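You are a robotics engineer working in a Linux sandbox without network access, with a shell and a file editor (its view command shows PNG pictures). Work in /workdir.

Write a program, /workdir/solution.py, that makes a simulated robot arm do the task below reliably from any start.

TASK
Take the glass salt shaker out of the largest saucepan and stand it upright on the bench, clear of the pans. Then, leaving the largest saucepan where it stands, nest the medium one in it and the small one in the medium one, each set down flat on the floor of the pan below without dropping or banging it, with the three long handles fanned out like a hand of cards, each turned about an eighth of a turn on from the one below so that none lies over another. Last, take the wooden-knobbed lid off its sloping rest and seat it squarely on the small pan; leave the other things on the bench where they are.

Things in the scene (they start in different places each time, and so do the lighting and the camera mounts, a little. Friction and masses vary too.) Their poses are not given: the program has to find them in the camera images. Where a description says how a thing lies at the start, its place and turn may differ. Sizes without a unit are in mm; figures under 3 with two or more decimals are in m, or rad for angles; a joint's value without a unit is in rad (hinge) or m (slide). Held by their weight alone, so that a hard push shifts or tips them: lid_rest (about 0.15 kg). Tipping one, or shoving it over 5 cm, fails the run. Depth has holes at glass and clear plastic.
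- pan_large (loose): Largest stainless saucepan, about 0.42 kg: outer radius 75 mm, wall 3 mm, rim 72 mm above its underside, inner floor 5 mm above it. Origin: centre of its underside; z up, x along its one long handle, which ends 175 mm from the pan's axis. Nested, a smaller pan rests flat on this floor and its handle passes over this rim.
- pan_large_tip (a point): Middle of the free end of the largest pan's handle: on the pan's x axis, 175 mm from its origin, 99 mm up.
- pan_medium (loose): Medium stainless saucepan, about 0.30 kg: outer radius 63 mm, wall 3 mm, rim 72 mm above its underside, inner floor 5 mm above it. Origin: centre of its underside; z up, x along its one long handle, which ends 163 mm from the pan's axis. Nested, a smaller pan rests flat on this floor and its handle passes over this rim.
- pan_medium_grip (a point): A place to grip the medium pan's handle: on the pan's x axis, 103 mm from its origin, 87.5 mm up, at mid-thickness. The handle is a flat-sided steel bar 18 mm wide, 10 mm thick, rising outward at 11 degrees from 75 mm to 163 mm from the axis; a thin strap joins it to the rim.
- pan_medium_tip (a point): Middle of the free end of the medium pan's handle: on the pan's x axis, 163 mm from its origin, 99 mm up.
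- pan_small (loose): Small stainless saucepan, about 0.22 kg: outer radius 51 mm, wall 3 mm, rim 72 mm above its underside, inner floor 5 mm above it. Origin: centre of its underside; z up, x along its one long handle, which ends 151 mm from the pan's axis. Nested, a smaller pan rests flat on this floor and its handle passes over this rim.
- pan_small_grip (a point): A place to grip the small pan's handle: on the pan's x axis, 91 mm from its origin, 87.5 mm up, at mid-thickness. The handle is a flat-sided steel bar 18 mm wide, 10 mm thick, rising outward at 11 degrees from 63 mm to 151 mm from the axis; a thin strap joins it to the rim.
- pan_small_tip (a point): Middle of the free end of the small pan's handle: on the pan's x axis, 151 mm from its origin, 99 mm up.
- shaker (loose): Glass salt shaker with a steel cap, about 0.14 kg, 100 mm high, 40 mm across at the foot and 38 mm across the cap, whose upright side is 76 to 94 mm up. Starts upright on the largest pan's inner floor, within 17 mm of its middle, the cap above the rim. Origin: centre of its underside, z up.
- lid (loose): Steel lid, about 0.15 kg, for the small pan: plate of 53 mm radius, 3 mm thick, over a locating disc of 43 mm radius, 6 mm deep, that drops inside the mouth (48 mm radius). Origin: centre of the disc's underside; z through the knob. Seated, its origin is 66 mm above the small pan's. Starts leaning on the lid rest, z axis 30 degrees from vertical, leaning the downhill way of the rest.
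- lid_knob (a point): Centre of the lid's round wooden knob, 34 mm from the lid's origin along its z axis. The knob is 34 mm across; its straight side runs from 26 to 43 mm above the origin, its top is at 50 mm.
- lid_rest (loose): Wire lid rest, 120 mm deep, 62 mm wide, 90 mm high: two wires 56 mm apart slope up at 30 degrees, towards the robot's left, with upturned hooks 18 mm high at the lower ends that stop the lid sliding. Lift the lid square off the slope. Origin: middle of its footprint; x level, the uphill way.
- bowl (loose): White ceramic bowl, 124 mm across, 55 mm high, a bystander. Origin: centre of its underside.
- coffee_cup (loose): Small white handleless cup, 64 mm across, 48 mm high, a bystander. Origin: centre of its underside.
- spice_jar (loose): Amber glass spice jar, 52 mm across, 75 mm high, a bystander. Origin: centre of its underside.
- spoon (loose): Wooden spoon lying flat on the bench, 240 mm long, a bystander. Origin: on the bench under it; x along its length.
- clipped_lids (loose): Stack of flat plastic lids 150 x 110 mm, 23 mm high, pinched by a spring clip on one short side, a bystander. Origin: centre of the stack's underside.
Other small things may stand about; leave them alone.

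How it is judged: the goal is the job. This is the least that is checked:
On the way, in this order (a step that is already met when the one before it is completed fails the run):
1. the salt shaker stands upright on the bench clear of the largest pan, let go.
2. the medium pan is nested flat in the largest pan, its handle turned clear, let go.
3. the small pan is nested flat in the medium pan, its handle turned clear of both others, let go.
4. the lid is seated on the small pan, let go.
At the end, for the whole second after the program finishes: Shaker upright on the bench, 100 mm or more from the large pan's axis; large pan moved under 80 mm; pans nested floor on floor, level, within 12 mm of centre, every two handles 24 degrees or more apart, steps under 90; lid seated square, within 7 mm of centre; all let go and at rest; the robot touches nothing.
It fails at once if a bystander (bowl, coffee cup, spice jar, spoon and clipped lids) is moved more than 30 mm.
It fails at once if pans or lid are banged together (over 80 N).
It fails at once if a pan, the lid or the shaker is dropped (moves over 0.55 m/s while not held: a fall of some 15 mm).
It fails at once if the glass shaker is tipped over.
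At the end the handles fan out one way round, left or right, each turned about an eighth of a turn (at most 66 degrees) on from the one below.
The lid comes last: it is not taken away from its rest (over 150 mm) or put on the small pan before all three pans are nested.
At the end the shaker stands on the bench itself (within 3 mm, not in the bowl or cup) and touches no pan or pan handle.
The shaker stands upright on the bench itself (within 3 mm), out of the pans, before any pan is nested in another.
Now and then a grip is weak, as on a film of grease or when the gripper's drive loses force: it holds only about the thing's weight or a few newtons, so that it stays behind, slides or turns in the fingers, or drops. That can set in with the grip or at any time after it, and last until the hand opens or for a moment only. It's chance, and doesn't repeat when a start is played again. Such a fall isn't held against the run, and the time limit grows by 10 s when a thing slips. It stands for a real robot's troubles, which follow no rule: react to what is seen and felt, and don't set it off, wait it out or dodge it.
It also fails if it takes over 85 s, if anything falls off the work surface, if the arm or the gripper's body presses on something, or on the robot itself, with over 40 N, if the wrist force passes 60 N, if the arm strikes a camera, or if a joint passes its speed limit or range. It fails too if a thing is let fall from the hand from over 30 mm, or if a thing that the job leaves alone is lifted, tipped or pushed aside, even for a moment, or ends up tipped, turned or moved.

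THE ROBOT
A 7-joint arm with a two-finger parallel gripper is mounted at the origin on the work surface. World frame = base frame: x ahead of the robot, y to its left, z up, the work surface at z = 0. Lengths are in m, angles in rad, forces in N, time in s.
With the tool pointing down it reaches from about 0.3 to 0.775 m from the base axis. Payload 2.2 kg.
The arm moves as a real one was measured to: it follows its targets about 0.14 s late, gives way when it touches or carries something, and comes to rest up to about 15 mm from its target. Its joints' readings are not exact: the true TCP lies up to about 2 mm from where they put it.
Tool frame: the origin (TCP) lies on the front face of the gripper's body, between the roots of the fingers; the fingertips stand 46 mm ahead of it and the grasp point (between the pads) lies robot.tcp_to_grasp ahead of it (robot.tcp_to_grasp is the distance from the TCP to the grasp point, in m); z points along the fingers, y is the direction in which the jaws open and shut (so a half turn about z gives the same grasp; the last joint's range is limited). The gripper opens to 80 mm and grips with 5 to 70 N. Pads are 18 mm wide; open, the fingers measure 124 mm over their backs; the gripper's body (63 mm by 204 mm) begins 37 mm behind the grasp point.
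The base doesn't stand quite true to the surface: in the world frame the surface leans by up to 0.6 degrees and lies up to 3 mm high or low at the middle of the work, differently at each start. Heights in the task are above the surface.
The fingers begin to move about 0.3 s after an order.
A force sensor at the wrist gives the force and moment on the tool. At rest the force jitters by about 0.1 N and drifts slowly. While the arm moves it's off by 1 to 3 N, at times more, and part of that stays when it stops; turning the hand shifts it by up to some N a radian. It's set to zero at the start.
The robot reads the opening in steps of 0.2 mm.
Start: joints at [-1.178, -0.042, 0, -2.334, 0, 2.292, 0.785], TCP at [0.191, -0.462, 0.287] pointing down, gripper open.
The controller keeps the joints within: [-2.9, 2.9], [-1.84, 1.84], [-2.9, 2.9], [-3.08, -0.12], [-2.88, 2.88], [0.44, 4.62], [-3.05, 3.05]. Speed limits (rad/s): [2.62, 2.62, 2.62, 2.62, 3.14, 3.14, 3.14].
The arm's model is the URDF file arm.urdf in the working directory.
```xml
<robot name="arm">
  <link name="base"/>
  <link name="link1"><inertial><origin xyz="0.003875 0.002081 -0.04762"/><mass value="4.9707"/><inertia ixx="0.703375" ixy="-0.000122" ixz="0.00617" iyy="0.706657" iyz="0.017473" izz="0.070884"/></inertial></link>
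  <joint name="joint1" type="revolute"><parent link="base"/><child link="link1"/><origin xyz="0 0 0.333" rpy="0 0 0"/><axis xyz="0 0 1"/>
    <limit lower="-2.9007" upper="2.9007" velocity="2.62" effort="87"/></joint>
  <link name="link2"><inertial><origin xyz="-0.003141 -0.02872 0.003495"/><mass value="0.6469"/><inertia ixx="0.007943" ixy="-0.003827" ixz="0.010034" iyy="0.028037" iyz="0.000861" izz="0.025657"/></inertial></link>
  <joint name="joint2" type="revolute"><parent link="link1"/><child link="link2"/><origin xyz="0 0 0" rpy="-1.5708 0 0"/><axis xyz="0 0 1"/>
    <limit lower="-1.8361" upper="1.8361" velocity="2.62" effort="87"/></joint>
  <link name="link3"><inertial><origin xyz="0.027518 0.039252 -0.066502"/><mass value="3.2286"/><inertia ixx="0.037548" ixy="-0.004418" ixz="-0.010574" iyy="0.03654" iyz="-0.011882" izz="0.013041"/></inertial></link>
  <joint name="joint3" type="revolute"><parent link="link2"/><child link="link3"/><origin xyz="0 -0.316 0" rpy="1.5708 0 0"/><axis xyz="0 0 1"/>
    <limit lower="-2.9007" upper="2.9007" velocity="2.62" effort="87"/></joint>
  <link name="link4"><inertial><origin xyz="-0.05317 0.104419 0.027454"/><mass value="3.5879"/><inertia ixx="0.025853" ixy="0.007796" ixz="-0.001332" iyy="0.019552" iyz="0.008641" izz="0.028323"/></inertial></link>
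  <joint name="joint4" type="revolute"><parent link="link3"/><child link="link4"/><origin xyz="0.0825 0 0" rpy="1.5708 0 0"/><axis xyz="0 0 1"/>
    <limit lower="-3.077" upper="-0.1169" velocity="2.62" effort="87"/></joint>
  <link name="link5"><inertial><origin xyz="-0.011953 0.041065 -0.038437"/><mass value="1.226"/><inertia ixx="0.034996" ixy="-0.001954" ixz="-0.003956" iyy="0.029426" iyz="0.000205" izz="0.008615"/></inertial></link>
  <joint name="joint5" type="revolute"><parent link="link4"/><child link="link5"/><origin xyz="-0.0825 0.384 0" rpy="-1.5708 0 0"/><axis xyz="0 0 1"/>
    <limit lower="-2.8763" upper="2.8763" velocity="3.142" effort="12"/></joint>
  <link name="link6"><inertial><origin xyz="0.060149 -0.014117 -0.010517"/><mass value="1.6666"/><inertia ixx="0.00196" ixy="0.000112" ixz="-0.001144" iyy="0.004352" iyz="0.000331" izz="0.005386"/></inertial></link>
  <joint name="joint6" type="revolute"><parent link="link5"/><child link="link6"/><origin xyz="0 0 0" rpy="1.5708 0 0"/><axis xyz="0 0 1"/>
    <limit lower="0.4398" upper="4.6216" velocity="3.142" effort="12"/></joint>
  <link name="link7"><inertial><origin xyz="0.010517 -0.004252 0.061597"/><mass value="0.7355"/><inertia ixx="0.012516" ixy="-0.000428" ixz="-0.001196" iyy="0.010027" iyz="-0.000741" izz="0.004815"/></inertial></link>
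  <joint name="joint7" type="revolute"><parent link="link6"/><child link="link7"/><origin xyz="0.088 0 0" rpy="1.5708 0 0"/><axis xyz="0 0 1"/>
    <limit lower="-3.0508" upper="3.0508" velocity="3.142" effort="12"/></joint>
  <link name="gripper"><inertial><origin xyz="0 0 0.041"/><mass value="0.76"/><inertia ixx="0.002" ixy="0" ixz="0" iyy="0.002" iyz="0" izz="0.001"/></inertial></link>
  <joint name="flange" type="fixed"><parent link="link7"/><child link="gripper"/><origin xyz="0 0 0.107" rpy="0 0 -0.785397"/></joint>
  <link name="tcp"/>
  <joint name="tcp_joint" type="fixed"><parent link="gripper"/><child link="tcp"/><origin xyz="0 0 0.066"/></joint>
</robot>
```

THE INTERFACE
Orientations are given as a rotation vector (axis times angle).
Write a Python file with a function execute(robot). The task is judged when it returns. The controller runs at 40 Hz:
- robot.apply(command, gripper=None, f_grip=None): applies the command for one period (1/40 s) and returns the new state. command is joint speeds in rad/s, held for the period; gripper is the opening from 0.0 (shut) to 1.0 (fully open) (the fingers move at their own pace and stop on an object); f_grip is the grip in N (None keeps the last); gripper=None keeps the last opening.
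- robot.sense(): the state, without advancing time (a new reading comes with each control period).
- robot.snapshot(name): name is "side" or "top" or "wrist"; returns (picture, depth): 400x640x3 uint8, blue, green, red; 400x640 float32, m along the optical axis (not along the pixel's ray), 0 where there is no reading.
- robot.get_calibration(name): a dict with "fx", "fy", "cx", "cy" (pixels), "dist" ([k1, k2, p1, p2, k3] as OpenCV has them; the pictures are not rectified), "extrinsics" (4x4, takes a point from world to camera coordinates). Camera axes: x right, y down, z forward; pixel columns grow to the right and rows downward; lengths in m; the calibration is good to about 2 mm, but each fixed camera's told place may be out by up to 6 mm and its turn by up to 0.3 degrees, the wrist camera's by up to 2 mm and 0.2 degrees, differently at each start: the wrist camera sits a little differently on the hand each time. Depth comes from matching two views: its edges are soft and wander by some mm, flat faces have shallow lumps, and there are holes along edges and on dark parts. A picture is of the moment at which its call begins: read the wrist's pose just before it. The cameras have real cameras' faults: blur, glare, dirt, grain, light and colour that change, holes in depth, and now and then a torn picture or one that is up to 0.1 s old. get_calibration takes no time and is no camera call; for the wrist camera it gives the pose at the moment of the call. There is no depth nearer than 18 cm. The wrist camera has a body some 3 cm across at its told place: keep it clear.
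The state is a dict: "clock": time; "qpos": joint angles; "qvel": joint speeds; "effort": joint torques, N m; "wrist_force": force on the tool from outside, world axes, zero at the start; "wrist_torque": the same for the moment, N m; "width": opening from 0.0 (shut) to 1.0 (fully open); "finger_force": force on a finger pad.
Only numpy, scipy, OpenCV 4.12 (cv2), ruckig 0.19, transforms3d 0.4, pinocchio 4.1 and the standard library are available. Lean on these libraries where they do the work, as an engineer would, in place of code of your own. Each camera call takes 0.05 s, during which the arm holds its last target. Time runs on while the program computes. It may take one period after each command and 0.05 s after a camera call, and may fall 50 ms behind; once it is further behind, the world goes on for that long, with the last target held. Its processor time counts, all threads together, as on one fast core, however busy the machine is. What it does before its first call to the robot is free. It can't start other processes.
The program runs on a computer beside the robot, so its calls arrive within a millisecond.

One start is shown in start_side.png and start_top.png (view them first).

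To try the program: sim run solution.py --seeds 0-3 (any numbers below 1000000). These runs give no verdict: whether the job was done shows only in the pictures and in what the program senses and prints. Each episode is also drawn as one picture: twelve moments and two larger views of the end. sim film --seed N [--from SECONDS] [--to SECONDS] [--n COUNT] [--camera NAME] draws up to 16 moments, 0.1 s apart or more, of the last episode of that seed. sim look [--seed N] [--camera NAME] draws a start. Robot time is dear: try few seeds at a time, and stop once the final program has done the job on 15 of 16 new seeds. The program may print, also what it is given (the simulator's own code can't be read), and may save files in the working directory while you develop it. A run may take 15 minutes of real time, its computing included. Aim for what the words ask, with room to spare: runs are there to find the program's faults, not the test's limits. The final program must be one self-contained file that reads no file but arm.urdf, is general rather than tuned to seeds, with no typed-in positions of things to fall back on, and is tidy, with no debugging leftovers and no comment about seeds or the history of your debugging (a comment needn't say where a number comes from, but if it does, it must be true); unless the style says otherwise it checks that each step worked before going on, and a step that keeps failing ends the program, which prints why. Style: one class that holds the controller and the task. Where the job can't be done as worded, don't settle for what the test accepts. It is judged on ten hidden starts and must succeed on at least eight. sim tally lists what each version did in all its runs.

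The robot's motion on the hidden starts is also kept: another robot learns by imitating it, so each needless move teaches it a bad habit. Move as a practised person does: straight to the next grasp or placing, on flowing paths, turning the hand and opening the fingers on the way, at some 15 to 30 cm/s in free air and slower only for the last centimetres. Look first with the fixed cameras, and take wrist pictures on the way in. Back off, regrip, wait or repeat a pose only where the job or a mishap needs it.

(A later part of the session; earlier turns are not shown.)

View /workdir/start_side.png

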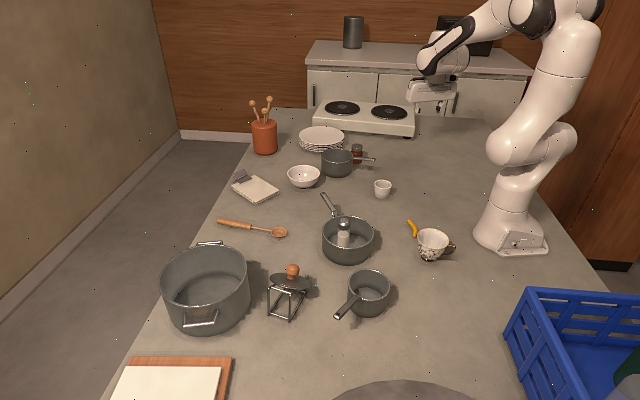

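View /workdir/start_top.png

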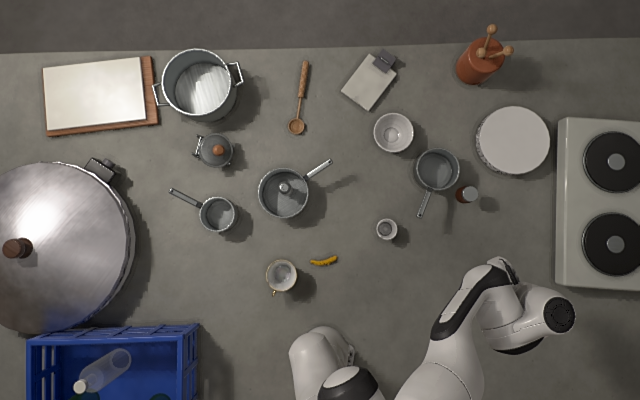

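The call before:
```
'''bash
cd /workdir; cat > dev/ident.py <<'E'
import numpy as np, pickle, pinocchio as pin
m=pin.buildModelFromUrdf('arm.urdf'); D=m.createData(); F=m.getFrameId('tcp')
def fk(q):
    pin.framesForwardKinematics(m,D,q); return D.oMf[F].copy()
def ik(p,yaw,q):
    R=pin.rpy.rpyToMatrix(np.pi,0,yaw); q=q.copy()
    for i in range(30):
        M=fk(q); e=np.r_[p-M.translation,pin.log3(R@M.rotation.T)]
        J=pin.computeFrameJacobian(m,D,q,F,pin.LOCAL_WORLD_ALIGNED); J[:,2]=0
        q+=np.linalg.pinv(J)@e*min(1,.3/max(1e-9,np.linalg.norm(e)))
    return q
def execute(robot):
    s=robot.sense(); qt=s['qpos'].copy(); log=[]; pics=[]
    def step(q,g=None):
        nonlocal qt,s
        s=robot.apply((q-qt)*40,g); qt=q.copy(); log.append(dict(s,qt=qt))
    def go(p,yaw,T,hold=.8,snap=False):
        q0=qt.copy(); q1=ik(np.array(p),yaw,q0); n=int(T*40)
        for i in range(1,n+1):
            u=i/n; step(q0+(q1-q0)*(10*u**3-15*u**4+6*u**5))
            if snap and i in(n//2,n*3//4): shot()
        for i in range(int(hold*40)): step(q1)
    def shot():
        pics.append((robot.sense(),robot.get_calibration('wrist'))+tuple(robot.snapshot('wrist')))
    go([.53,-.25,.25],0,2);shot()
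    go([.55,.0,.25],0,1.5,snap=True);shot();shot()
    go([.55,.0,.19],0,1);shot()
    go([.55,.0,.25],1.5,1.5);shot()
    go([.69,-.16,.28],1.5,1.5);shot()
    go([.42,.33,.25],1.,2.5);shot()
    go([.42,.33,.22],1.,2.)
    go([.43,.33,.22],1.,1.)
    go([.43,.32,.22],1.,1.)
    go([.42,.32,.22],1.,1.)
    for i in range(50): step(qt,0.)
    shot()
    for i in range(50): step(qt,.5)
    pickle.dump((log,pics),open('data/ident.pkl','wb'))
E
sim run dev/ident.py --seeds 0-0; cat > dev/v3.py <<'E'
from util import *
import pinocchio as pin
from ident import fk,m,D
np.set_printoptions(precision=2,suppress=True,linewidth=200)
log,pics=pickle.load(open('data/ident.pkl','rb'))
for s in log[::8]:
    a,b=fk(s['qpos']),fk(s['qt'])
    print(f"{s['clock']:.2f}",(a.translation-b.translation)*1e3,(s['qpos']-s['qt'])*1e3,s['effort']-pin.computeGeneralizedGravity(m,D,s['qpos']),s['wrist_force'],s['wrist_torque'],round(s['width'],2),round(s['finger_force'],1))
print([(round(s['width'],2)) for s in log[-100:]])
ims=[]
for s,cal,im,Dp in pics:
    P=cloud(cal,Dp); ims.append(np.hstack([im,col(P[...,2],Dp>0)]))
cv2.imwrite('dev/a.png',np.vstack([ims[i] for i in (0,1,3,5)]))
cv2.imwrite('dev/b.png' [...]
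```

View /workdir/dev/a.png

View /workdir/dev/b.png

```text
seed 0: ran (27.3 s)
  peaks (forces smoothed over 0.04 s; joint_speed as a share of its limit): {'wrist_N': 1.33, 'joint_speed': 0.58}
seed 0 drawn, picture: /workdir/pics/film_11_0.png
1 run
0.03 [-0.01 -0.    0.  ] [-0.01 -0.   -0.   -0.01  0.    0.    0.01] [-0.05 -0.   -0.04  0.05  0.04 -0.03  0.01] [ 0.03 -0.04  0.01] [-0.01 -0.01  0.01] 1.0 0.0
0.23 [-4.38 -0.67  0.29] [-8.7  -3.45  0.12 -3.31 -0.   -0.15  5.26] [ 0.84  0.16  0.56  0.13 -0.03  0.01 -0.22] [-0.24  0.09 -0.16] [-0.01  0.01  0.01] 1.0 0.0
0.42 [-18.51  -1.64   1.38] [-36.18 -19.03   1.32 -18.85   0.    -0.86  23.98] [ 1.85  0.56  1.27  1.02 -0.06  0.25 -0.38] [-1.94 -0.5   1.25] [-0.02  0.08 -0.02] 1.0 0.0
0.62 [-34.82  -2.14   2.47] [-65.72 -42.99   3.48 -44.71   0.01  -2.28  43.72] [ 1.84  0.81  1.4   1.8  -0.04  0.52 -0.41] [-3.11  0.75 -1.03] [-0.03  0.12  0.01] 1.0 0.0
0.82 [-46.08  -8.21   4.87] [-87.8  -59.16   5.88 -59.65   0.02  -3.57  62.4 ] [ 1.47  0.76  1.18  1.48  0.01  0.47 -0.35] [-4.13 -1.11  0.52] [-0.04  0.14 -0.  ] 1.0 0.0
1.02 [-49.35 -17.13   5.97] [-97.43 -62.97   7.59 -64.23   0.03  -2.67  74.62] [ 0.95  0.28  0.67  1.27  0.06  0.46 -0.33] [0.19 1.02 0.09] [-0.04  0.1  -0.  ] 1.0 0.0
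1.23 [-44.16 -22.93   5.49] [-91.88 -57.65   8.48 -61.21   0.03  -1.54  77.75] [ 0.15 -0.18  0.1   1.19  0.08  0.53 -0.33] [-2.89 -0.24 -0.27] [-0.06  0.12  0.03] 1.0 0.0
1.43 [-33.23 -21.26   4.04] [-72.51 -46.92   8.8  -52.46   0.04  -1.13  71.29] [-0.82 -0.43 -0.74  1.18  0.01  0.43 -0.35] [-3.97 -1.88 -2.97] [0.   0.12 0.04] 1.0 0.0
1.62 [-20.86 -12.34   1.94] [-44.95 -33.47   8.82 -40.3    0.05  -1.39  56.7 ] [-1.46 -0.6  -1.54  1.31 -0.07  0.58 -0.32] [-4.6   0.26  1.6 ] [0.01 0.13 0.05] 1.0 0.0
1.82 [-10.43  -1.18  -0.16] [-18.52 -20.27   8.82 -27.6    0.05  -1.88  38.03] [-1.56 -0.55 -1.72  1.41 -0.05  0.51 -0.33] [-5.33 -1.25  0.08] [0.   0.18 0.05] 1.0 0.0
2.02 [-4.88  4.64 -1.32] [ -5.23 -11.97   8.82 -19.05   0.05  -1.95  22.09] [-0.51 -0.34 -1.19  1.39 -0.14  0.45 -0.41] [-5.58 -1.73 -0.43] [-0.03  0.2   0.06] 1.0 0.0
2.23 [-4.38  4.43 -1.11] [ -5.09 -11.11   8.72 -17.38   0.05  -1.95  15.77] [-0.23 -0.14 -0.91  1.4  -0.23  0.44 -0.38] [-6.31 -2.21 -0.15] [-0.08  0.23  0.05] 1.0 0.0
2.42 [-4.33  4.41 -1.05] [ -5.09 -11.11   8.72 -17.23   0.05  -1.95  14.84] [-0.21 -0.15 -0.91  1.44 -0.16  0.44 -0.36] [-6.27 -2.24 -0.3 ] [-0.11  0.24  0.05] 1.0 0.0
2.62 [-4.33  4.41 -1.05] [ -5.09 -11.11   8.72 -17.23   0.05  -1.95  14.71] [-0.27 -0.16 -0.9   1.41 -0.21  0.39 -0.41] [-6.13 -2.52 -0.3 ] [-0.08  0.24  0.06] 1.0 0.0
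2.88 [-4.33  4.4  -1.05] [ -5.11 -11.1    8.72 -17.23   0.05  -1.95  14.67] [-0.26 -0.18 -0.92  1.35 -0.14  0.41 -0.34] [-6.15 -2.34 -0.45] [-0.07  0.23  0.07] 1.0 0.0
3.08 [-6.35 -2.16 -1.08] [-16.71  -8.58   8.72 -13.63   0.05  -3.03   2.96] [ 1.04 -0.28  0.07  1.23 -0.14  0.49 -0.3 ] [-6.19 -2.4  -0.22] [-0.09  0.24  0.07] 1.0 0.0
3.27 [-10.54 -22.87  -1.19] [-52.13   2.33   8.72   1.95   0.05  -7.7  -46.33] [ 2.96 -0.47  1.69  0.48  0.23  0.34  0.44] [-6.12 -3.7   0.59] [-0.2   0.27  0.06] 1.0 0.0
3.48 [ -6.96 -40.7   -1.46] [-79.52  21.75   8.72  29.31   0.05 -16.01 -82.81] [ 2.62 -1.22  1.71 -0.75  0.23  0.3   0.4 ] [-6.14 -3.17 -0.88] [-0.18  0.23  0.06] 1.0 0.0
3.73 [  5.56 -31.22  -5.78] [-60.38  45.01   8.74  51.5    0.04 -21.55 -69.48] [-1.29 -3.29 -1.33 -0.41  0.19  0.53  0.36] [-7.36 -2.16  0.35] [-0.01  0.19  0.06] 1.0 0.0
3.92 [ 10.64 -35.64  -8.39] [-69.51  57.38   8.74  61.56   0.04 -22.15 -77.73] [ 0.93 -3.56  0.33 -0.41  0.19  0.56  0.38] [-6.43 -2.3  -1.01] [-0.11  0.21  0.08] 1.0 0.0
4.17 [ 10.68 -12.44  -7.41] [-30.57  46.71   8.74  48.5    0.04 -19.82 -41.63] [-1.58 -2.74 -1.8  -0.24  0.17  0.52  0.34] [-6.06 -3.06  0.34] [0.02 0.21 0.05] 1.0 0.0
4.38 [ 8.06 -4.35 -6.49] [-16.64  37.29   8.74  37.51   0.04 -17.74 -26.76] [-0.49 -2.58 -1.05 -0.24  0.18  0.47  0.39] [-7.03 -1.27 -0.03] [-0.02  0.23  0.05] 1.0 0.0
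4.58 [ 6.36 -0.66 -6.47] [ -9.99  32.73   8.7   31.02   0.04 -15.66 -19.34] [ 0.09 -2.75 -0.64 -0.27  0.14  0.55  0.28] [-6.17 -2.69 -0.03] [-0.1   0.22  0.05] 1.0 0.0
4.78 [ 6.23 -0.66 -6.61] [ -9.99  32.61   8.69  30.46   0.04 -15.22 -19.33] [ 0.11 -2.8  -0.71 -0.28  0.19  0.55  0.38] [-6.25 -2.74  0.1 ] [-0.09  0.23  0.05] 1.0 0.0
4.97 [ 6.23 -0.66 -6.61] [ -9.99  32.61   8.68  30.46   0.04 -15.19 -19.32] [ 0.13 -2.81 -0.72 -0.29  0.13  0.5   0.42] [-6.18 -2.7  -0.1 ] [-0.07  0.23  0.05] 1.0 0.0
5.17 [ 6.23 -0.66 -6.61] [ -9.99  32.61   8.69  30.45   0.04 -15.19 -19.32] [ 0.13 -2.8  -0.72 -0.24  0.09  0.51  0.38] [-6.29 -2.74  0.08] [-0.07  0.23  0.04] 1.0 0.0
5.47 [ 6.17 -0.66 -5.65] [ -9.99  30.85   8.69  30.88   0.04 -17.33 -19.32] [ 0.14 -2.65 -0.73 -0.39  0.16  0.48  0.4 ] [-6.22 -2.67  0.09] [-0.1   0.21  0.05] 1.0 0.0
5.67 [ 4.91 -0.66  3.8 ] [ -9.99  10.83   8.69  30.9    0.04 -35.13 -19.33] [ 0.06 -0.68 -0.71 -0.82  0.18  0.46  0.41] [-5.46 -2.6   0.7 ] [-0.09  0.21  0.06] 1.0 0.0
5.88 [ 1.05 -0.64 16.47] [ -9.99 -24.25   8.69  18.83   0.05 -52.56 -19.33] [ 0.17  1.59 -0.72 -0.81  0.16  0.6   0.35] [-5.8  -3.33  1.31] [-0.08  0.23  0.05] 1.0 0.0
6.08 [-0.88 -0.6  16.09] [ -9.99 -30.91   8.68   8.01   0.06 -46.92 -19.34] [ 0.1   0.2  -0.73 -0.13  0.25  0.52  0.37] [-6.24 -1.58  0.51] [-0.09  0.23  0.05] 1.0 0.0
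6.28 [-0.72 -0.56  4.19] [ -9.99  -7.27   8.69   6.03   0.06 -24.83 -19.34] [ 0.09 -1.49 -0.78  0.38  0.24  0.59  0.33] [-7.08 -2.71 -0.41] [-0.08  0.21  0.07] 1.0 0.0
6.47 [-0.58 -0.55 -2.12] [ -9.99   6.07   8.69   6.14   0.06 -13.41 -19.34] [ 0.16 -0.97 -0.74  0.37  0.17  0.58  0.43] [-6.3  -2.3  -0.07] [-0.08  0.22  0.06] 1.0 0.0
6.67 [-0.44 -0.55 -2.05] [ -9.99   6.07   8.69   6.14   0.07 -12.6  -19.34] [ 0.14 -0.89 -0.76  0.31  0.22  0.56  0.43] [-6.21 -2.5   0.17] [-0.11  0.24  0.06] 1.0 0.0
6.88 [-0.42 -0.55 -2.05] [ -9.99   6.07   8.69   6.14   0.07 -12.52 -19.34] [ 0.06 -0.93 -0.81  0.31  0.15  0.51  0.38] [-6.25 -2.64  0.08] [-0.11  0.24  0.05] 1.0 0.0
7.08 [-0.42 -0.55 -2.04] [ -9.99   6.07   8.69   6.14   0.06 -12.51 -19.34] [ 0.09 -0.91 -0.77  0.35  0.2   0.56  0.41] [-6.13 -2.48  0.04] [-0.07  0.2   0.05] 1.0 0.0
7.33 [-0.44 -0.55 -2.35] [ -9.99   6.63   8.68   6.     0.06 -11.81 -11.71] [ 0.19 -0.99 -0.68  0.33  0.15  0.56  0.21] [-6.07 -2.41  0.17] [-0.09  0.25  0.05] 1.0 0.0
7.53 [-0.68 -0.55 -6.3 ] [-9.99 13.96  8.69  4.11  0.06 -2.6  73.93] [ 0.61 -1.9  -0.28  0.86 -0.13  0.41 -0.57] [-6.01 -2.17 -0.02] [-0.09  0.21  0.03] 1.0 0.0
7.72 [ -0.45  -0.55 -15.22] [ -9.99  31.44   8.68   0.85   0.06  20.1  177.87] [ 0.4  -3.67 -0.41  1.72 -0.01  0.02 -0.48] [-7.61 -2.52 -1.1 ] [-0.13  0.28  0.04] 1.0 0.0
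7.92 [  2.03  -0.57 -21.25] [ -9.99  45.42   8.69  -0.64   0.05  46.23 249.83] [ 0.23 -3.74 -0.64  1.68  0.06 -0.49 -0.37] [-7.5  -2.49  1.62] [-0.19  0.27  0.07] 1.0 0.0
8.12 [  3.24  -0.61 -20.64] [ -9.99  44.85   8.69  -0.26   0.04  48.06 260.08] [ 0.12 -2.88 -0.68  1.27  0.14 -0.54 -0.25] [-8.17 -6.84  0.77] [-0.26  0.28  0.1 ] 1.0 0.0
8.32 [  3.41  -0.63 -16.19] [ -9.99  35.5    8.69  -0.49   0.04  40.83 204.32] [ 0.22 -2.2  -0.69  1.08  0.07 -0.46 -0.21] [ -5.92 -11.18   1.09] [-0.33  0.27  0.12] 1.0 0.0
8.53 [  2.86  -0.65 -11.36] [ -9.99  24.88   8.69  -1.16   0.04  32.05 109.17] [ 0.28 -2.03 -0.59  1.08 -0.03 -0.46 -0.22] [-5.6  -8.58 -0.54] [-0.35  0.24  0.13] 1.0 0.0
8.72 [ 2.38 -0.65 -8.55] [-9.99 18.68  8.69 -1.43  0.04 26.43 32.82] [ 0.48 -2.36 -0.42  1.14 -0.13 -0.43 -0.31] [ -4.21 -10.15   0.47] [-0.38  0.24  0.14] 1.0 0.0
8.93 [ 2.3  -0.65 -8.5 ] [-9.99 18.49  8.68 -1.43  0.03 25.83 14.72] [ 0.58 -2.48 -0.29  1.18 -0.16 -0.51 -0.33] [ -4.92 -10.32   0.05] [-0.37  0.22  0.12] 1.0 0.0
9.12 [ 2.28 -0.65 -8.51] [-9.99 18.49  8.69 -1.43  0.04 25.75 12.19] [ 0.58 -2.52 -0.29  1.24 -0.29 -0.47 -0.43] [ -4.83 -10.24   0.03] [-0.37  0.23  0.11] 1.0 0.0
9.32 [ 2.28 -0.65 -8.51] [-9.99 18.49  8.68 -1.43  0.03 25.75 11.84] [ 0.58 -2.55 -0.27  1.16 -0.25 -0.48 -0.45] [ -4.86 -10.28  -0.16] [-0.4   0.24  0.09] 1.0 0.0
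9.57 [ 2.27 -0.65 -8.51] [-9.98 18.47  8.68 -1.46  0.04 25.76 11.79] [ 0.6  -2.47 -0.23  1.2  -0.14 -0.53 -0.34] [ -4.8  -10.36  -0.18] [-0.38  0.23  0.11] 1.0 0.0
9.78 [-2.56  2.71 -9.51] [ -3.93   7.32   8.69 -20.04   0.04  33.33  17.32] [-0.16 -2.24 -0.8   1.83 -0.19 -0.45 -0.41] [ -4.99 -10.34  -0.3 ] [-0.4   0.25  0.1 ] 1.0 0.0
9.97 [-18.93  14.83  -8.23] [ 20.99 -40.41   4.47 -84.28   0.04  52.94  35.24] [-2.24  0.22 -1.88  2.4  -0.19 -0.45 -0.37] [-6.98 -8.96 -0.76] [-0.33  0.3   0.12] 1.0 0.0
10.18 [-34.38  26.63  -2.66] [  41.22  -98.65    0.13 -155.17    0.05   72.01   49.63] [-2.26  1.73 -1.92  1.85 -0.2  -0.42 -0.43] [-6.03 -8.    0.2 ] [-0.34  0.3   0.1 ] 1.0 0.0
10.38 [-37.17  31.79  -0.04] [  44.73 -121.96   -1.42 -188.68    0.06   84.03   52.31] [-1.5   1.06 -1.32  1.25 -0.2  -0.5  -0.38] [ -4.93 -11.03  -0.86] [-0.36  0.25  0.13] 1.0 0.0
10.57 [-29.35  28.46  -0.71] [  36.41 -108.58   -1.82 -175.63    0.07   81.58   45.04] [-0.61 -0.27 -0.64  0.96 -0.22 -0.55 -0.31] [ -4.53 -11.25   1.24] [-0.38  0.21  0.11] 1.0 0.0
10.78 [-18.26  17.1   -2.43] [  20.4   -73.06   -1.82 -126.51    0.08   64.37   30.65] [ 0.37 -1.16  0.16  1.   -0.08 -0.56 -0.45] [ -5.83 -12.43   0.78] [-0.45  0.2   0.11] 1.0 0.0
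10.97 [-8.67  4.5  -3.58] [  5.1  -33.46  -1.82 -66.01   0.08  41.51  16.38] [ 0.6  -1.26  0.55  1.12 -0.09 -0.52 -0.39] [ -4.25 -11.53   0.1 ] [-0.46  0.19  0.11] 1.0 0.0
11.18 [-3.64  0.76 -3.7 ] [  1.48 -13.75  -1.81 -34.23   0.08  29.06  12.59] [-0.08 -0.84  0.04  1.51 -0.17 -0.51 -0.39] [ -5.29 -10.38  -0.52] [-0.4   0.23  0.11] 1.0 0.0
11.38 [-3.02  0.62 -2.88] [  1.48 -12.43  -1.81 -29.93   0.08  26.21  12.57] [-0.12 -0.52  0.02  1.49 -0.16 -0.4  -0.37] [ -5.05 -10.62  -0.28] [-0.37  0.26  0.12] 1.0 0.0
11.57 [-2.98  0.6  -2.73] [  1.47 -12.43  -1.81 -29.54   0.08  25.83  12.57] [-0.1  -0.49 -0.04  1.57 -0.1  -0.5  -0.43] [ -4.97 -10.27  -0.15] [-0.38  0.23  0.11] 1.0 0.0
11.78 [-2.98  0.61 -2.74] [  1.48 -12.43  -1.81 -29.54   0.08  25.8   12.57] [-0.08 -0.47 -0.02  1.54 -0.12 -0.46 -0.38] [ -4.77 -10.33  -0.15] [-0.39  0.24  0.11] 1.0 0.0
12.03 [-3.   -0.14 -2.72] [  0.44 -11.89  -1.81 -28.63   0.08  25.42  10.95] [ 0.02 -0.48  0.09  1.56 -0.15 -0.44 -0.36] [ -4.9  -10.4   -0.37] [-0.38  0.25  0.1 ] 1.0 0.0
12.22 [ -2.88 -10.05  -2.55] [-13.83  -4.17  -1.09 -15.56   0.08  20.07 -12.39] [ 1.86 -0.64  1.26  1.07  0.07 -0.41 -0.02] [ -5.01 -10.73   0.15] [-0.43  0.23  0.09] 1.0 0.0
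12.43 [  0.76 -27.86  -2.01] [-39.91  17.96   1.27  21.84   0.08   4.75 -64.83] [ 3.2  -1.22  2.09 -0.26  0.28 -0.37  0.49] [ -5.74 -10.31   0.01] [-0.5   0.23  0.12] 1.0 0.0
12.62 [ 10.5  -42.85  -4.18] [ -63.15   55.92    4.26   79.      0.07  -22.13 -101.89] [ 3.05 -3.81  1.88 -0.41  0.22  0.38  0.44] [ -5.   -10.88   0.47] [-0.48  0.19  0.11] 1.0 0.0
12.82 [ 23.09 -50.97  -6.96] [ -79.57   88.89    6.27  125.22    0.07  -44.31 -129.29] [ 2.09 -4.41  1.38 -0.38  0.2   0.49  0.4 ] [ -5.11 -10.86  -0.51] [-0.44  0.14  0.12] 1.0 0.0
13.03 [ 35.82 -51.11  -5.95] [ -89.03  103.87    7.57  148.88    0.06  -54.15 -146.87] [ 1.07 -3.76  0.72 -0.61  0.15  0.49  0.42] [ -3.42 -12.84  -0.1 ] [-0.39  0.15  0.12] 1.0 0.0
13.22 [ 45.19 -43.59  -4.34] [ -90.63  107.77    8.4   155.55    0.05  -58.41 -152.25] [ 0.06 -3.34  0.04 -0.58  0.05  0.41  0.38] [-5.61 -9.68  0.12] [-0.35  0.17  0.12] 1.0 0.0
13.43 [ 48.38 -31.3   -3.77] [ -84.51  104.45    8.9   148.28    0.05  -57.   -144.68] [-0.59 -3.19 -0.56 -0.45  0.11  0.5   0.33] [-4.47 -6.64  2.33] [-0.26  0.2   0.12] 1.0 0.0
13.62 [ 44.35 -18.43  -3.87] [ -71.72   94.08    9.02  129.3     0.04  -51.01 -125.43] [-0.88 -2.99 -0.89 -0.2   0.08  0.45  0.31] [-8.31 -7.58 -1.69] [-0.27  0.25  0.11] 1.0 0.0
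13.82 [34.62 -8.23 -4.3 ] [-54.45  77.79   9.02 101.98   0.03 -41.83 -97.58] [-0.89 -2.74 -1.08  0.04  0.08  0.56  0.35] [-8.78 -8.73 -0.41] [-0.21  0.29  0.1 ] 1.0 0.0
14.03 [22.48 -1.78 -4.98] [-35.88  58.87   9.02  71.69   0.03 -31.22 -66.15] [-0.6  -2.55 -1.11  0.12  0.17  0.51  0.37] [-8.66 -8.75  0.26] [-0.23  0.32  0.12] 1.0 0.0
14.22 [11.68  1.5  -5.68] [-20.17  41.8    9.02  45.09   0.03 -21.55 -38.2 ] [-0.15 -2.52 -0.75  0.19  0.11  0.53  0.38] [-6.57 -7.44 -0.27] [-0.25  0.31  0.1 ] 1.0 0.0
14.43 [ 6.07  2.06 -6.07] [-13.09  31.62   9.02  29.55   0.03 -15.66 -23.06] [ 0.6  -2.55 -0.41 -0.    0.22  0.53  0.38] [-6.8  -8.19 -0.23] [-0.27  0.29  0.12] 1.0 0.0
14.62 [ 5.61  1.7  -6.18] [-13.07  30.2    9.    27.19   0.03 -14.45 -21.21] [ 0.65 -2.63 -0.39 -0.22  0.19  0.54  0.48] [-6.42 -8.44 -0.14] [-0.28  0.26  0.09] 1.0 0.0
14.82 [ 5.63  1.71 -6.17] [-13.08  30.2    9.    27.19   0.03 -14.36 -20.97] [ 0.57 -2.69 -0.35 -0.24  0.13  0.53  0.42] [-6.41 -8.21  0.07] [-0.29  0.25  0.09] 1.0 0.0
15.03 [ 5.63  1.71 -6.17] [-13.07  30.2    9.    27.19   0.03 -14.35 -20.93] [ 0.6  -2.64 -0.35 -0.25  0.1   0.51  0.34] [-6.46 -8.36  0.06] [-0.27  0.26  0.11] 1.0 0.0
15.28 [ 5.63  1.71 -6.17] [-13.07  30.2    9.    27.19   0.03 -14.35 -20.93] [ 0.6  -2.6  -0.36 -0.28  0.12  0.55  0.37] [-6.31 -8.36 -0.01] [-0.28  0.25  0.1 ] 1.0 0.0
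15.47 [ 5.62  1.71 -5.81] [-13.08  29.55   9.    27.4    0.03 -15.16 -20.93] [ 0.58 -2.6  -0.37 -0.29  0.1   0.51  0.37] [-6.38 -8.34 -0.1 ] [-0.29  0.27  0.09] 1.0 0.0
15.68 [ 5.47  1.59 -4.41] [-13.08  26.51   9.    27.42   0.03 -17.78 -20.93] [ 0.62 -2.26 -0.4  -0.4   0.15  0.48  0.43] [-5.9  -8.35  0.06] [-0.26  0.27  0.1 ] 1.0 0.0
15.88 [ 4.88  1.13 -2.22] [-13.07  20.43   9.    25.56   0.03 -21.03 -20.92] [ 0.63 -1.85 -0.4  -0.36  0.13  0.56  0.41] [-6.26 -8.14  0.09] [-0.28  0.27  0.11] 1.0 0.0
16.07 [3.82 0.31 0.42] [-13.07  11.78   9.    21.42   0.04 -24.   -20.93] [ 0.64 -0.99 -0.4  -0.33  0.16  0.49  0.4 ] [-6.2  -8.21  0.37] [-0.28  0.27  0.09] 1.0 0.0
16.27 [ 2.44 -0.77  3.09] [-13.08   1.78   9.    15.43   0.04 -26.09 -20.93] [ 0.64 -0.17 -0.42 -0.38  0.19  0.52  0.4 ] [-6.29 -8.48  0.01] [-0.29  0.27  0.13] 1.0 0.0
16.48 [ 1.04 -1.85  5.22] [-13.08  -7.37   9.     8.9    0.04 -26.79 -20.93] [ 0.6   0.43 -0.42 -0.28  0.2   0.56  0.36] [-6.53 -8.06  0.08] [-0.29  0.28  0.1 ] 1.0 0.0
16.68 [ 0.49 -2.27  5.19] [-13.08  -9.45   9.     5.75   0.04 -25.08 -20.93] [ 0.6   0.24 -0.43 -0.22  0.18  0.56  0.39] [-6.77 -7.67  0.42] [-0.28  0.28  0.12] 1.0 0.0
16.88 [ 0.56 -2.2   3.6 ] [-13.08  -6.25   9.     5.42   0.04 -22.03 -20.93] [ 0.54 -0.02 -0.41 -0.17  0.17  0.59  0.36] [-6.15 -8.21  0.21] [-0.29  0.26  0.1 ] 1.0 0.0
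17.07 [ 0.72 -2.07  2.17] [-13.07  -2.96   9.     5.69   0.04 -19.43 -20.93] [ 0.58 -0.11 -0.42 -0.27  0.18  0.57  0.38] [-6.27 -8.26  0.27] [-0.27  0.27  0.1 ] 1.0 0.0
17.27 [ 0.8  -2.01  1.6 ] [-13.07  -1.64   9.     5.75   0.04 -18.2  -20.94] [ 0.59  0.02 -0.4  -0.23  0.08  0.55  0.36] [-6.45 -8.09  0.02] [-0.3   0.27  0.1 ] 1.0 0.0
17.48 [ 0.81 -2.    1.61] [-13.08  -1.64   9.     5.75   0.04 -18.08 -20.93] [ 0.59  0.05 -0.38 -0.26  0.22  0.5   0.4 ] [-6.51 -7.98  0.07] [-0.28  0.26  0.1 ] 1.0 0.0
17.68 [ 0.81 -2.    1.61] [-13.08  -1.64   9.     5.76   0.04 -18.07 -20.93] [ 0.53  0.05 -0.35 -0.27  0.16  0.49  0.41] [-6.48 -8.32 -0.01] [-0.27  0.26  0.11] 1.0 0.0
17.88 [ 0.81 -2.    1.61] [-13.08  -1.64   9.     5.76   0.04 -18.07 -20.94] [ 0.6   0.08 -0.33 -0.25  0.17  0.48  0.33] [-6.48 -8.26 -0.03] [-0.29  0.27  0.12] 1.0 0.0
18.07 [ 0.81 -1.99  1.61] [-13.07  -1.64   9.     5.75   0.04 -18.07 -20.93] [ 0.63  0.06 -0.38 -0.29  0.11  0.53  0.33] [-6.41 -8.24  0.14] [-0.3   0.27  0.09] 1.0 0.0
18.27 [ 0.03 -2.    1.61] [-12.18  -3.2    9.     3.52   0.04 -17.34 -20.04] [ 0.51  0.15 -0.5  -0.18  0.18  0.5   0.37] [-6.6  -8.23 -0.01] [-0.29  0.28  0.11] 1.0 0.0
18.48 [-2.66 -2.06  1.62] [ -8.96  -8.74   8.79  -4.5    0.04 -14.44 -16.81] [ 0.11  0.15 -0.75  0.26  0.16  0.49  0.34] [-6.39 -8.26 -0.  ] [-0.27  0.27  0.1 ] 1.0 0.0
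18.68 [-5.45 -2.86  1.31] [ -4.81 -15.09   6.66 -14.8    0.04  -9.77 -12.67] [-0.1   0.23 -0.62  0.9   0.13  0.51  0.22] [-6.35 -8.06  0.01] [-0.28  0.26  0.1 ] 1.0 0.0
18.88 [-6.74 -3.87  0.68] [ -2.14 -18.14   3.99 -21.34   0.04  -5.86 -10.  ] [-0.28  0.17 -0.52  1.5   0.07  0.54  0.18] [-6.58 -7.89 -0.14] [-0.29  0.27  0.09] 1.0 0.0
19.07 [-6.21 -3.98  0.5 ] [ -1.68 -16.98   2.79 -20.35   0.05  -5.36  -9.54] [-0.3   0.2  -0.58  1.38  0.12  0.48  0.16] [-6.49 -8.51 -0.22] [-0.3   0.27  0.09] 1.0 0.0
19.27 [-5.89 -3.77  0.44] [ -1.68 -15.97   2.72 -19.16   0.05  -5.36  -9.54] [-0.35  0.1  -0.55  1.33  0.02  0.58  0.14] [-6.54 -8.08 -0.  ] [-0.29  0.26  0.1 ] 1.0 0.0
19.48 [-5.87 -3.76  0.43] [ -1.68 -15.89   2.72 -19.07   0.04  -5.36  -9.54] [-0.36  0.13 -0.54  1.38  0.07  0.46  0.17] [-6.47 -8.13 -0.27] [-0.29  0.28  0.1 ] 1.0 0.0
19.68 [-5.87 -3.76  0.43] [ -1.68 -15.89   2.72 -19.07   0.04  -5.36  -9.54] [-0.37  0.12 -0.55  1.41  0.1   0.55  0.13] [-6.42 -8.22 -0.15] [-0.28  0.28  0.1 ] 1.0 0.0
19.88 [-5.87 -3.75  0.43] [ -1.67 -15.88   2.72 -19.07   0.05  -5.36  -9.54] [-0.35  0.13 -0.54  1.42  0.1   0.49  0.17] [-6.54 -8.14  0.02] [-0.28  0.26  0.09] 1.0 0.0
20.07 [-5.86 -2.98  0.43] [ -0.51 -14.69   2.68 -17.36   0.04  -5.88  -8.37] [-0.52  0.15 -0.7   1.36  0.02  0.48  0.2 ] [-6.36 -8.02 -0.04] [-0.27  0.27  0.07] 1.0 0.0
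20.27 [-5.47 -0.7   0.43] [  3.63 -10.43   1.48 -11.23   0.04  -7.75  -4.19] [-0.73  0.09 -0.71  0.99  0.1   0.51  0.07] [-6.35 -8.42 -0.15] [-0.26  0.27  0.11] 1.0 0.0
20.48 [-4.19  1.27  0.43] [  6.07  -4.95   0.51  -3.36   0.04 -10.15   1.19] [-0.74 -0.12 -0.63  0.46 -0.04  0.46 -0.03] [-6.62 -8.09  0.11] [-0.28  0.26  0.11] 1.0 0.0
20.68 [-2.54  1.47  0.43] [  4.53  -1.42   0.49   1.74   0.05 -11.7    4.67] [-0.56 -0.19 -0.51  0.08 -0.02  0.34 -0.17] [-6.06 -7.99 -0.49] [-0.27  0.26  0.09] 1.0 0.0
20.88 [-1.73  0.8   0.43] [  2.62  -0.81   0.49   2.61   0.04 -11.96   5.26] [-0.51 -0.2  -0.42  0.02  0.01  0.37 -0.11] [-6.36 -8.25  0.11] [-0.28  0.27  0.1 ] 1.0 0.0
21.07 [-1.69  0.74  0.43] [  2.5   -0.8    0.49   2.61   0.04 -11.96   5.26] [-0.59 -0.18 -0.45 -0.04 -0.08  0.39 -0.19] [-6.47 -7.94 -0.1 ] [-0.27  0.27  0.09] 1.0 0.0
21.27 [-1.69  0.74  0.43] [  2.5   -0.81   0.49   2.61   0.04 -11.96   5.27] [-0.63 -0.13 -0.53  0.01 -0.07  0.41 -0.12] [-6.53 -7.85  0.11] [-0.28  0.26  0.08] 1.0 0.0
21.48 [-1.69  0.74  0.43] [  2.5   -0.8    0.49   2.61   0.04 -11.96   5.27] [-0.52 -0.16 -0.49  0.03 -0.08  0.38 -0.13] [-6.63 -7.88  0.11] [-0.27  0.25  0.09] 1.0 0.0
21.68 [-1.69  0.74  0.43] [  2.49  -0.8    0.49   2.62   0.04 -11.97   5.26] [-0.57 -0.2  -0.49  0.01 -0.06  0.3  -0.19] [-6.62 -8.06 -0.1 ] [-0.28  0.26  0.09] 1.0 0.0
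21.88 [-0.9   0.73  0.43] [  1.6    0.77   0.49   4.86   0.04 -12.63   4.37] [-0.52 -0.16 -0.36 -0.06 -0.04  0.38 -0.22] [-6.64 -8.08 -0.27] [-0.28  0.27  0.09] 1.0 0.0
22.07 [1.86 0.67 0.35] [ -1.59   6.42   0.49  12.72   0.04 -15.02   1.18] [-0.02 -0.4  -0.09 -0.43 -0.03  0.43 -0.1 ] [-6.56 -8.03  0.15] [-0.25  0.27  0.08] 1.0 0.0
22.27 [ 4.52 -0.05 -0.84] [ -5.7   13.68   0.5   20.06   0.04 -18.04  -2.93] [ 0.62 -1.07  0.32 -0.36 -0.04  0.6  -0.13] [-6.77 -7.98  0.2 ] [-0.27  0.27  0.09] 1.0 0.0
22.48 [ 5.62 -0.97 -2.55] [ -8.35  18.37   0.49  21.86   0.04 -17.45  -5.58] [ 1.12 -1.55  0.71 -0.28  0.04  0.62 -0.04] [-6.41 -8.   -0.05] [-0.27  0.26  0.1 ] 1.0 0.0
22.68 [ 5.31 -1.42 -3.53] [ -8.7   19.18   0.49  20.08   0.04 -15.69  -6.04] [ 1.14 -1.64  0.72 -0.32 -0.03  0.47 -0.04] [-6.51 -8.4  -0.1 ] [-0.27  0.25  0.11] 1.0 0.0
22.88 [ 5.18 -1.4  -3.64] [ -8.51  19.18   0.49  19.76   0.04 -15.4   -6.04] [ 1.11 -1.7   0.8  -0.31 -0.01  0.56 -0.01] [-6.51 -7.84  0.03] [-0.27  0.25  0.09] 1.0 0.0
23.07 [ 5.19 -1.39 -3.64] [ -8.51  19.18   0.49  19.75   0.04 -15.38  -6.04] [ 1.14 -1.61  0.71 -0.38 -0.04  0.51 -0.02] [-6.26 -8.1   0.09] [-0.26  0.26  0.1 ] 1.0 0.0
23.27 [ 5.19 -1.39 -3.64] [ -8.5   19.18   0.49  19.76   0.04 -15.37  -6.04] [ 1.1  -1.68  0.75 -0.31  0.01  0.52 -0.03] [-6.38 -7.82 -0.15] [-0.29  0.26  0.11] 1.0 0.0
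23.48 [ 5.19 -1.39 -3.64] [ -8.5   19.18   0.49  19.76   0.04 -15.37  -6.04] [ 1.19 -1.7   0.79 -0.29 -0.01  0.54 -0.09] [-6.36 -8.17 -0.03] [-0.29  0.28  0.1 ] 1.0 0.0
23.68 [ 5.19 -1.39 -3.63] [ -8.51  19.18   0.49  19.76   0.04 -15.37  -6.04] [ 1.08 -1.72  0.76 -0.28 -0.02  0.53 -0.03] [-6.48 -8.14  0.12] [-0.29  0.26  0.11] 1.0 0.0
23.88 [ 5.19 -1.39 -3.64] [ -8.51  19.18   0.49  19.76   0.04 -15.37  -6.04] [ 1.12 -1.68  0.74 -0.36 -0.04  0.54 -0.06] [-6.4  -7.95  0.49] [-0.27  0.28  0.09] 0.9 0.0
24.07 [ 5.19 -1.39 -3.64] [ -8.51  19.18   0.49  19.76   0.04 -15.37  -6.04] [ 1.12 -1.66  0.77 -0.32  0.03  0.54 -0.05] [-6.28 -7.88 -0.19] [-0.26  0.26  0.11] 0.65 0.0
24.27 [ 5.19 -1.39 -3.64] [ -8.51  19.18   0.49  19.76   0.04 -15.37  -6.04] [ 1.18 -1.74  0.73 -0.3  -0.04  0.58 -0.01] [-6.4  -8.01 -0.11] [-0.28  0.28  0.08] 0.4 0.0
24.48 [ 5.19 -1.39 -3.64] [ -8.51  19.18   0.5   19.76   0.04 -15.36  -6.04] [ 1.15 -1.67  0.76 -0.35  0.02  0.56 -0.05] [-6.52 -7.99 -0.03] [-0.27  0.26  0.09] 0.15 0.0
24.68 [ 5.19 -1.39 -3.64] [ -8.5   19.18   0.49  19.75   0.04 -15.36  -6.04] [ 1.15 -1.68  0.75 -0.33  0.04  0.55 -0.06] [-6.12 -8.03  0.03] [-0.29  0.26  0.09] 0.01 0.0
24.93 [ 5.19 -1.39 -3.63] [ -8.5   19.18   0.49  19.76   0.04 -15.36  -6.04] [ 1.13 -1.65  0.79 -0.28 -0.06  0.5  -0.02] [-6.48 -7.93 -0.02] [-0.26  0.26  0.12] 0.01 0.0
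25.12 [ 5.19 -1.39 -3.63] [ -8.51  19.18   0.49  19.75   0.04 -15.36  -6.04] [ 1.12 -1.64  0.76 -0.32 -0.01  0.51 -0.04] [-6.39 -8.07  0.02] [-0.27  0.27  0.09] 0.06 0.0
25.32 [ 5.19 -1.39 -3.63] [ -8.51  19.18   0.49  19.76   0.04 -15.36  -6.04] [ 1.16 -1.66  0.78 -0.31 -0.05  0.51 -0.09] [-6.44 -7.86  0.01] [-0.27  0.26  0.11] 0.29 0.0
25.52 [ 5.19 -1.39 -3.63] [ -8.51  19.18   0.49  19.76   0.04 -15.36  -6.04] [ 1.1  -1.66  0.75 -0.34 -0.04  0.48 -0.01] [-6.31 -7.98 -0.12] [-0.27  0.26  0.1 ] 0.49 0.0
25.73 [ 5.19 -1.39 -3.63] [ -8.5   19.18   0.49  19.76   0.04 -15.36  -6.04] [ 1.09 -1.67  0.76 -0.27 -0.05  0.52 -0.08] [-6.48 -8.08  0.15] [-0.28  0.25  0.1 ] 0.5 0.0
25.93 [ 5.19 -1.39 -3.63] [ -8.51  19.18   0.49  19.75   0.04 -15.36  -6.04] [ 1.11 -1.68  0.74 -0.3  -0.02  0.57 -0.02] [-6.39 -8.11  0.16] [-0.28  0.25  0.1 ] 0.5 0.0
[1.0, 1.0, 1.0, 1.0, 1.0, 1.0, 1.0, 1.0, 1.0, 1.0, 1.0, 1.0, 0.99, 0.97, 0.95, 0.92, 0.9, 0.86, 0.84, 0.81, 0.77, 0.74, 0.71, 0.68, 0.65, 0.62, 0.59, 0.56, 0.53, 0.5, 0.46, 0.43, 0.4, 0.37, 0.34, 0.31, 0.28, 0.25, 0.22, 0.18, 0.15, 0.12, 0.09, 0.06, 0.03, 0.02, 0.01, 0.01, 0.01, 0.01, 0.01, 0.01, 0.01, 0.01, 0.01, 0.01, 0.01, 0.01, 0.01, 0.01, 0.01, 0.01, 0.01, 0.03, 0.06, 0.08, 0.11, 0.14, 0.17, 0.2, 0.23, 0.26, 0.29, 0.32, 0.35, 0.39, 0.42, 0.45, 0.47, 0.48, 0.49, 0.49, 0.5, 0.5, 0.5, 0.5, 0.5, 0.5, 0.5, 0.5, 0.5, 0.5, 0.5, 0.5, 0.5, 0.5, 0.5, 0.5, 0.5, 0.5]
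[[   0.53 -948.32 -317.33   67.83]
 [1000.      0.31    0.76   23.39]
 [  -0.62 -317.33  948.32  -45.51]
 [   0.      0.      0.   1000.  ]]
[[   0.53 -948.32 -317.32   67.83]
 [1000.      0.31    0.76   23.39]
 [  -0.62 -317.32  948.32  -45.52]
 [   0.      0.      0.   1000.  ]]
```

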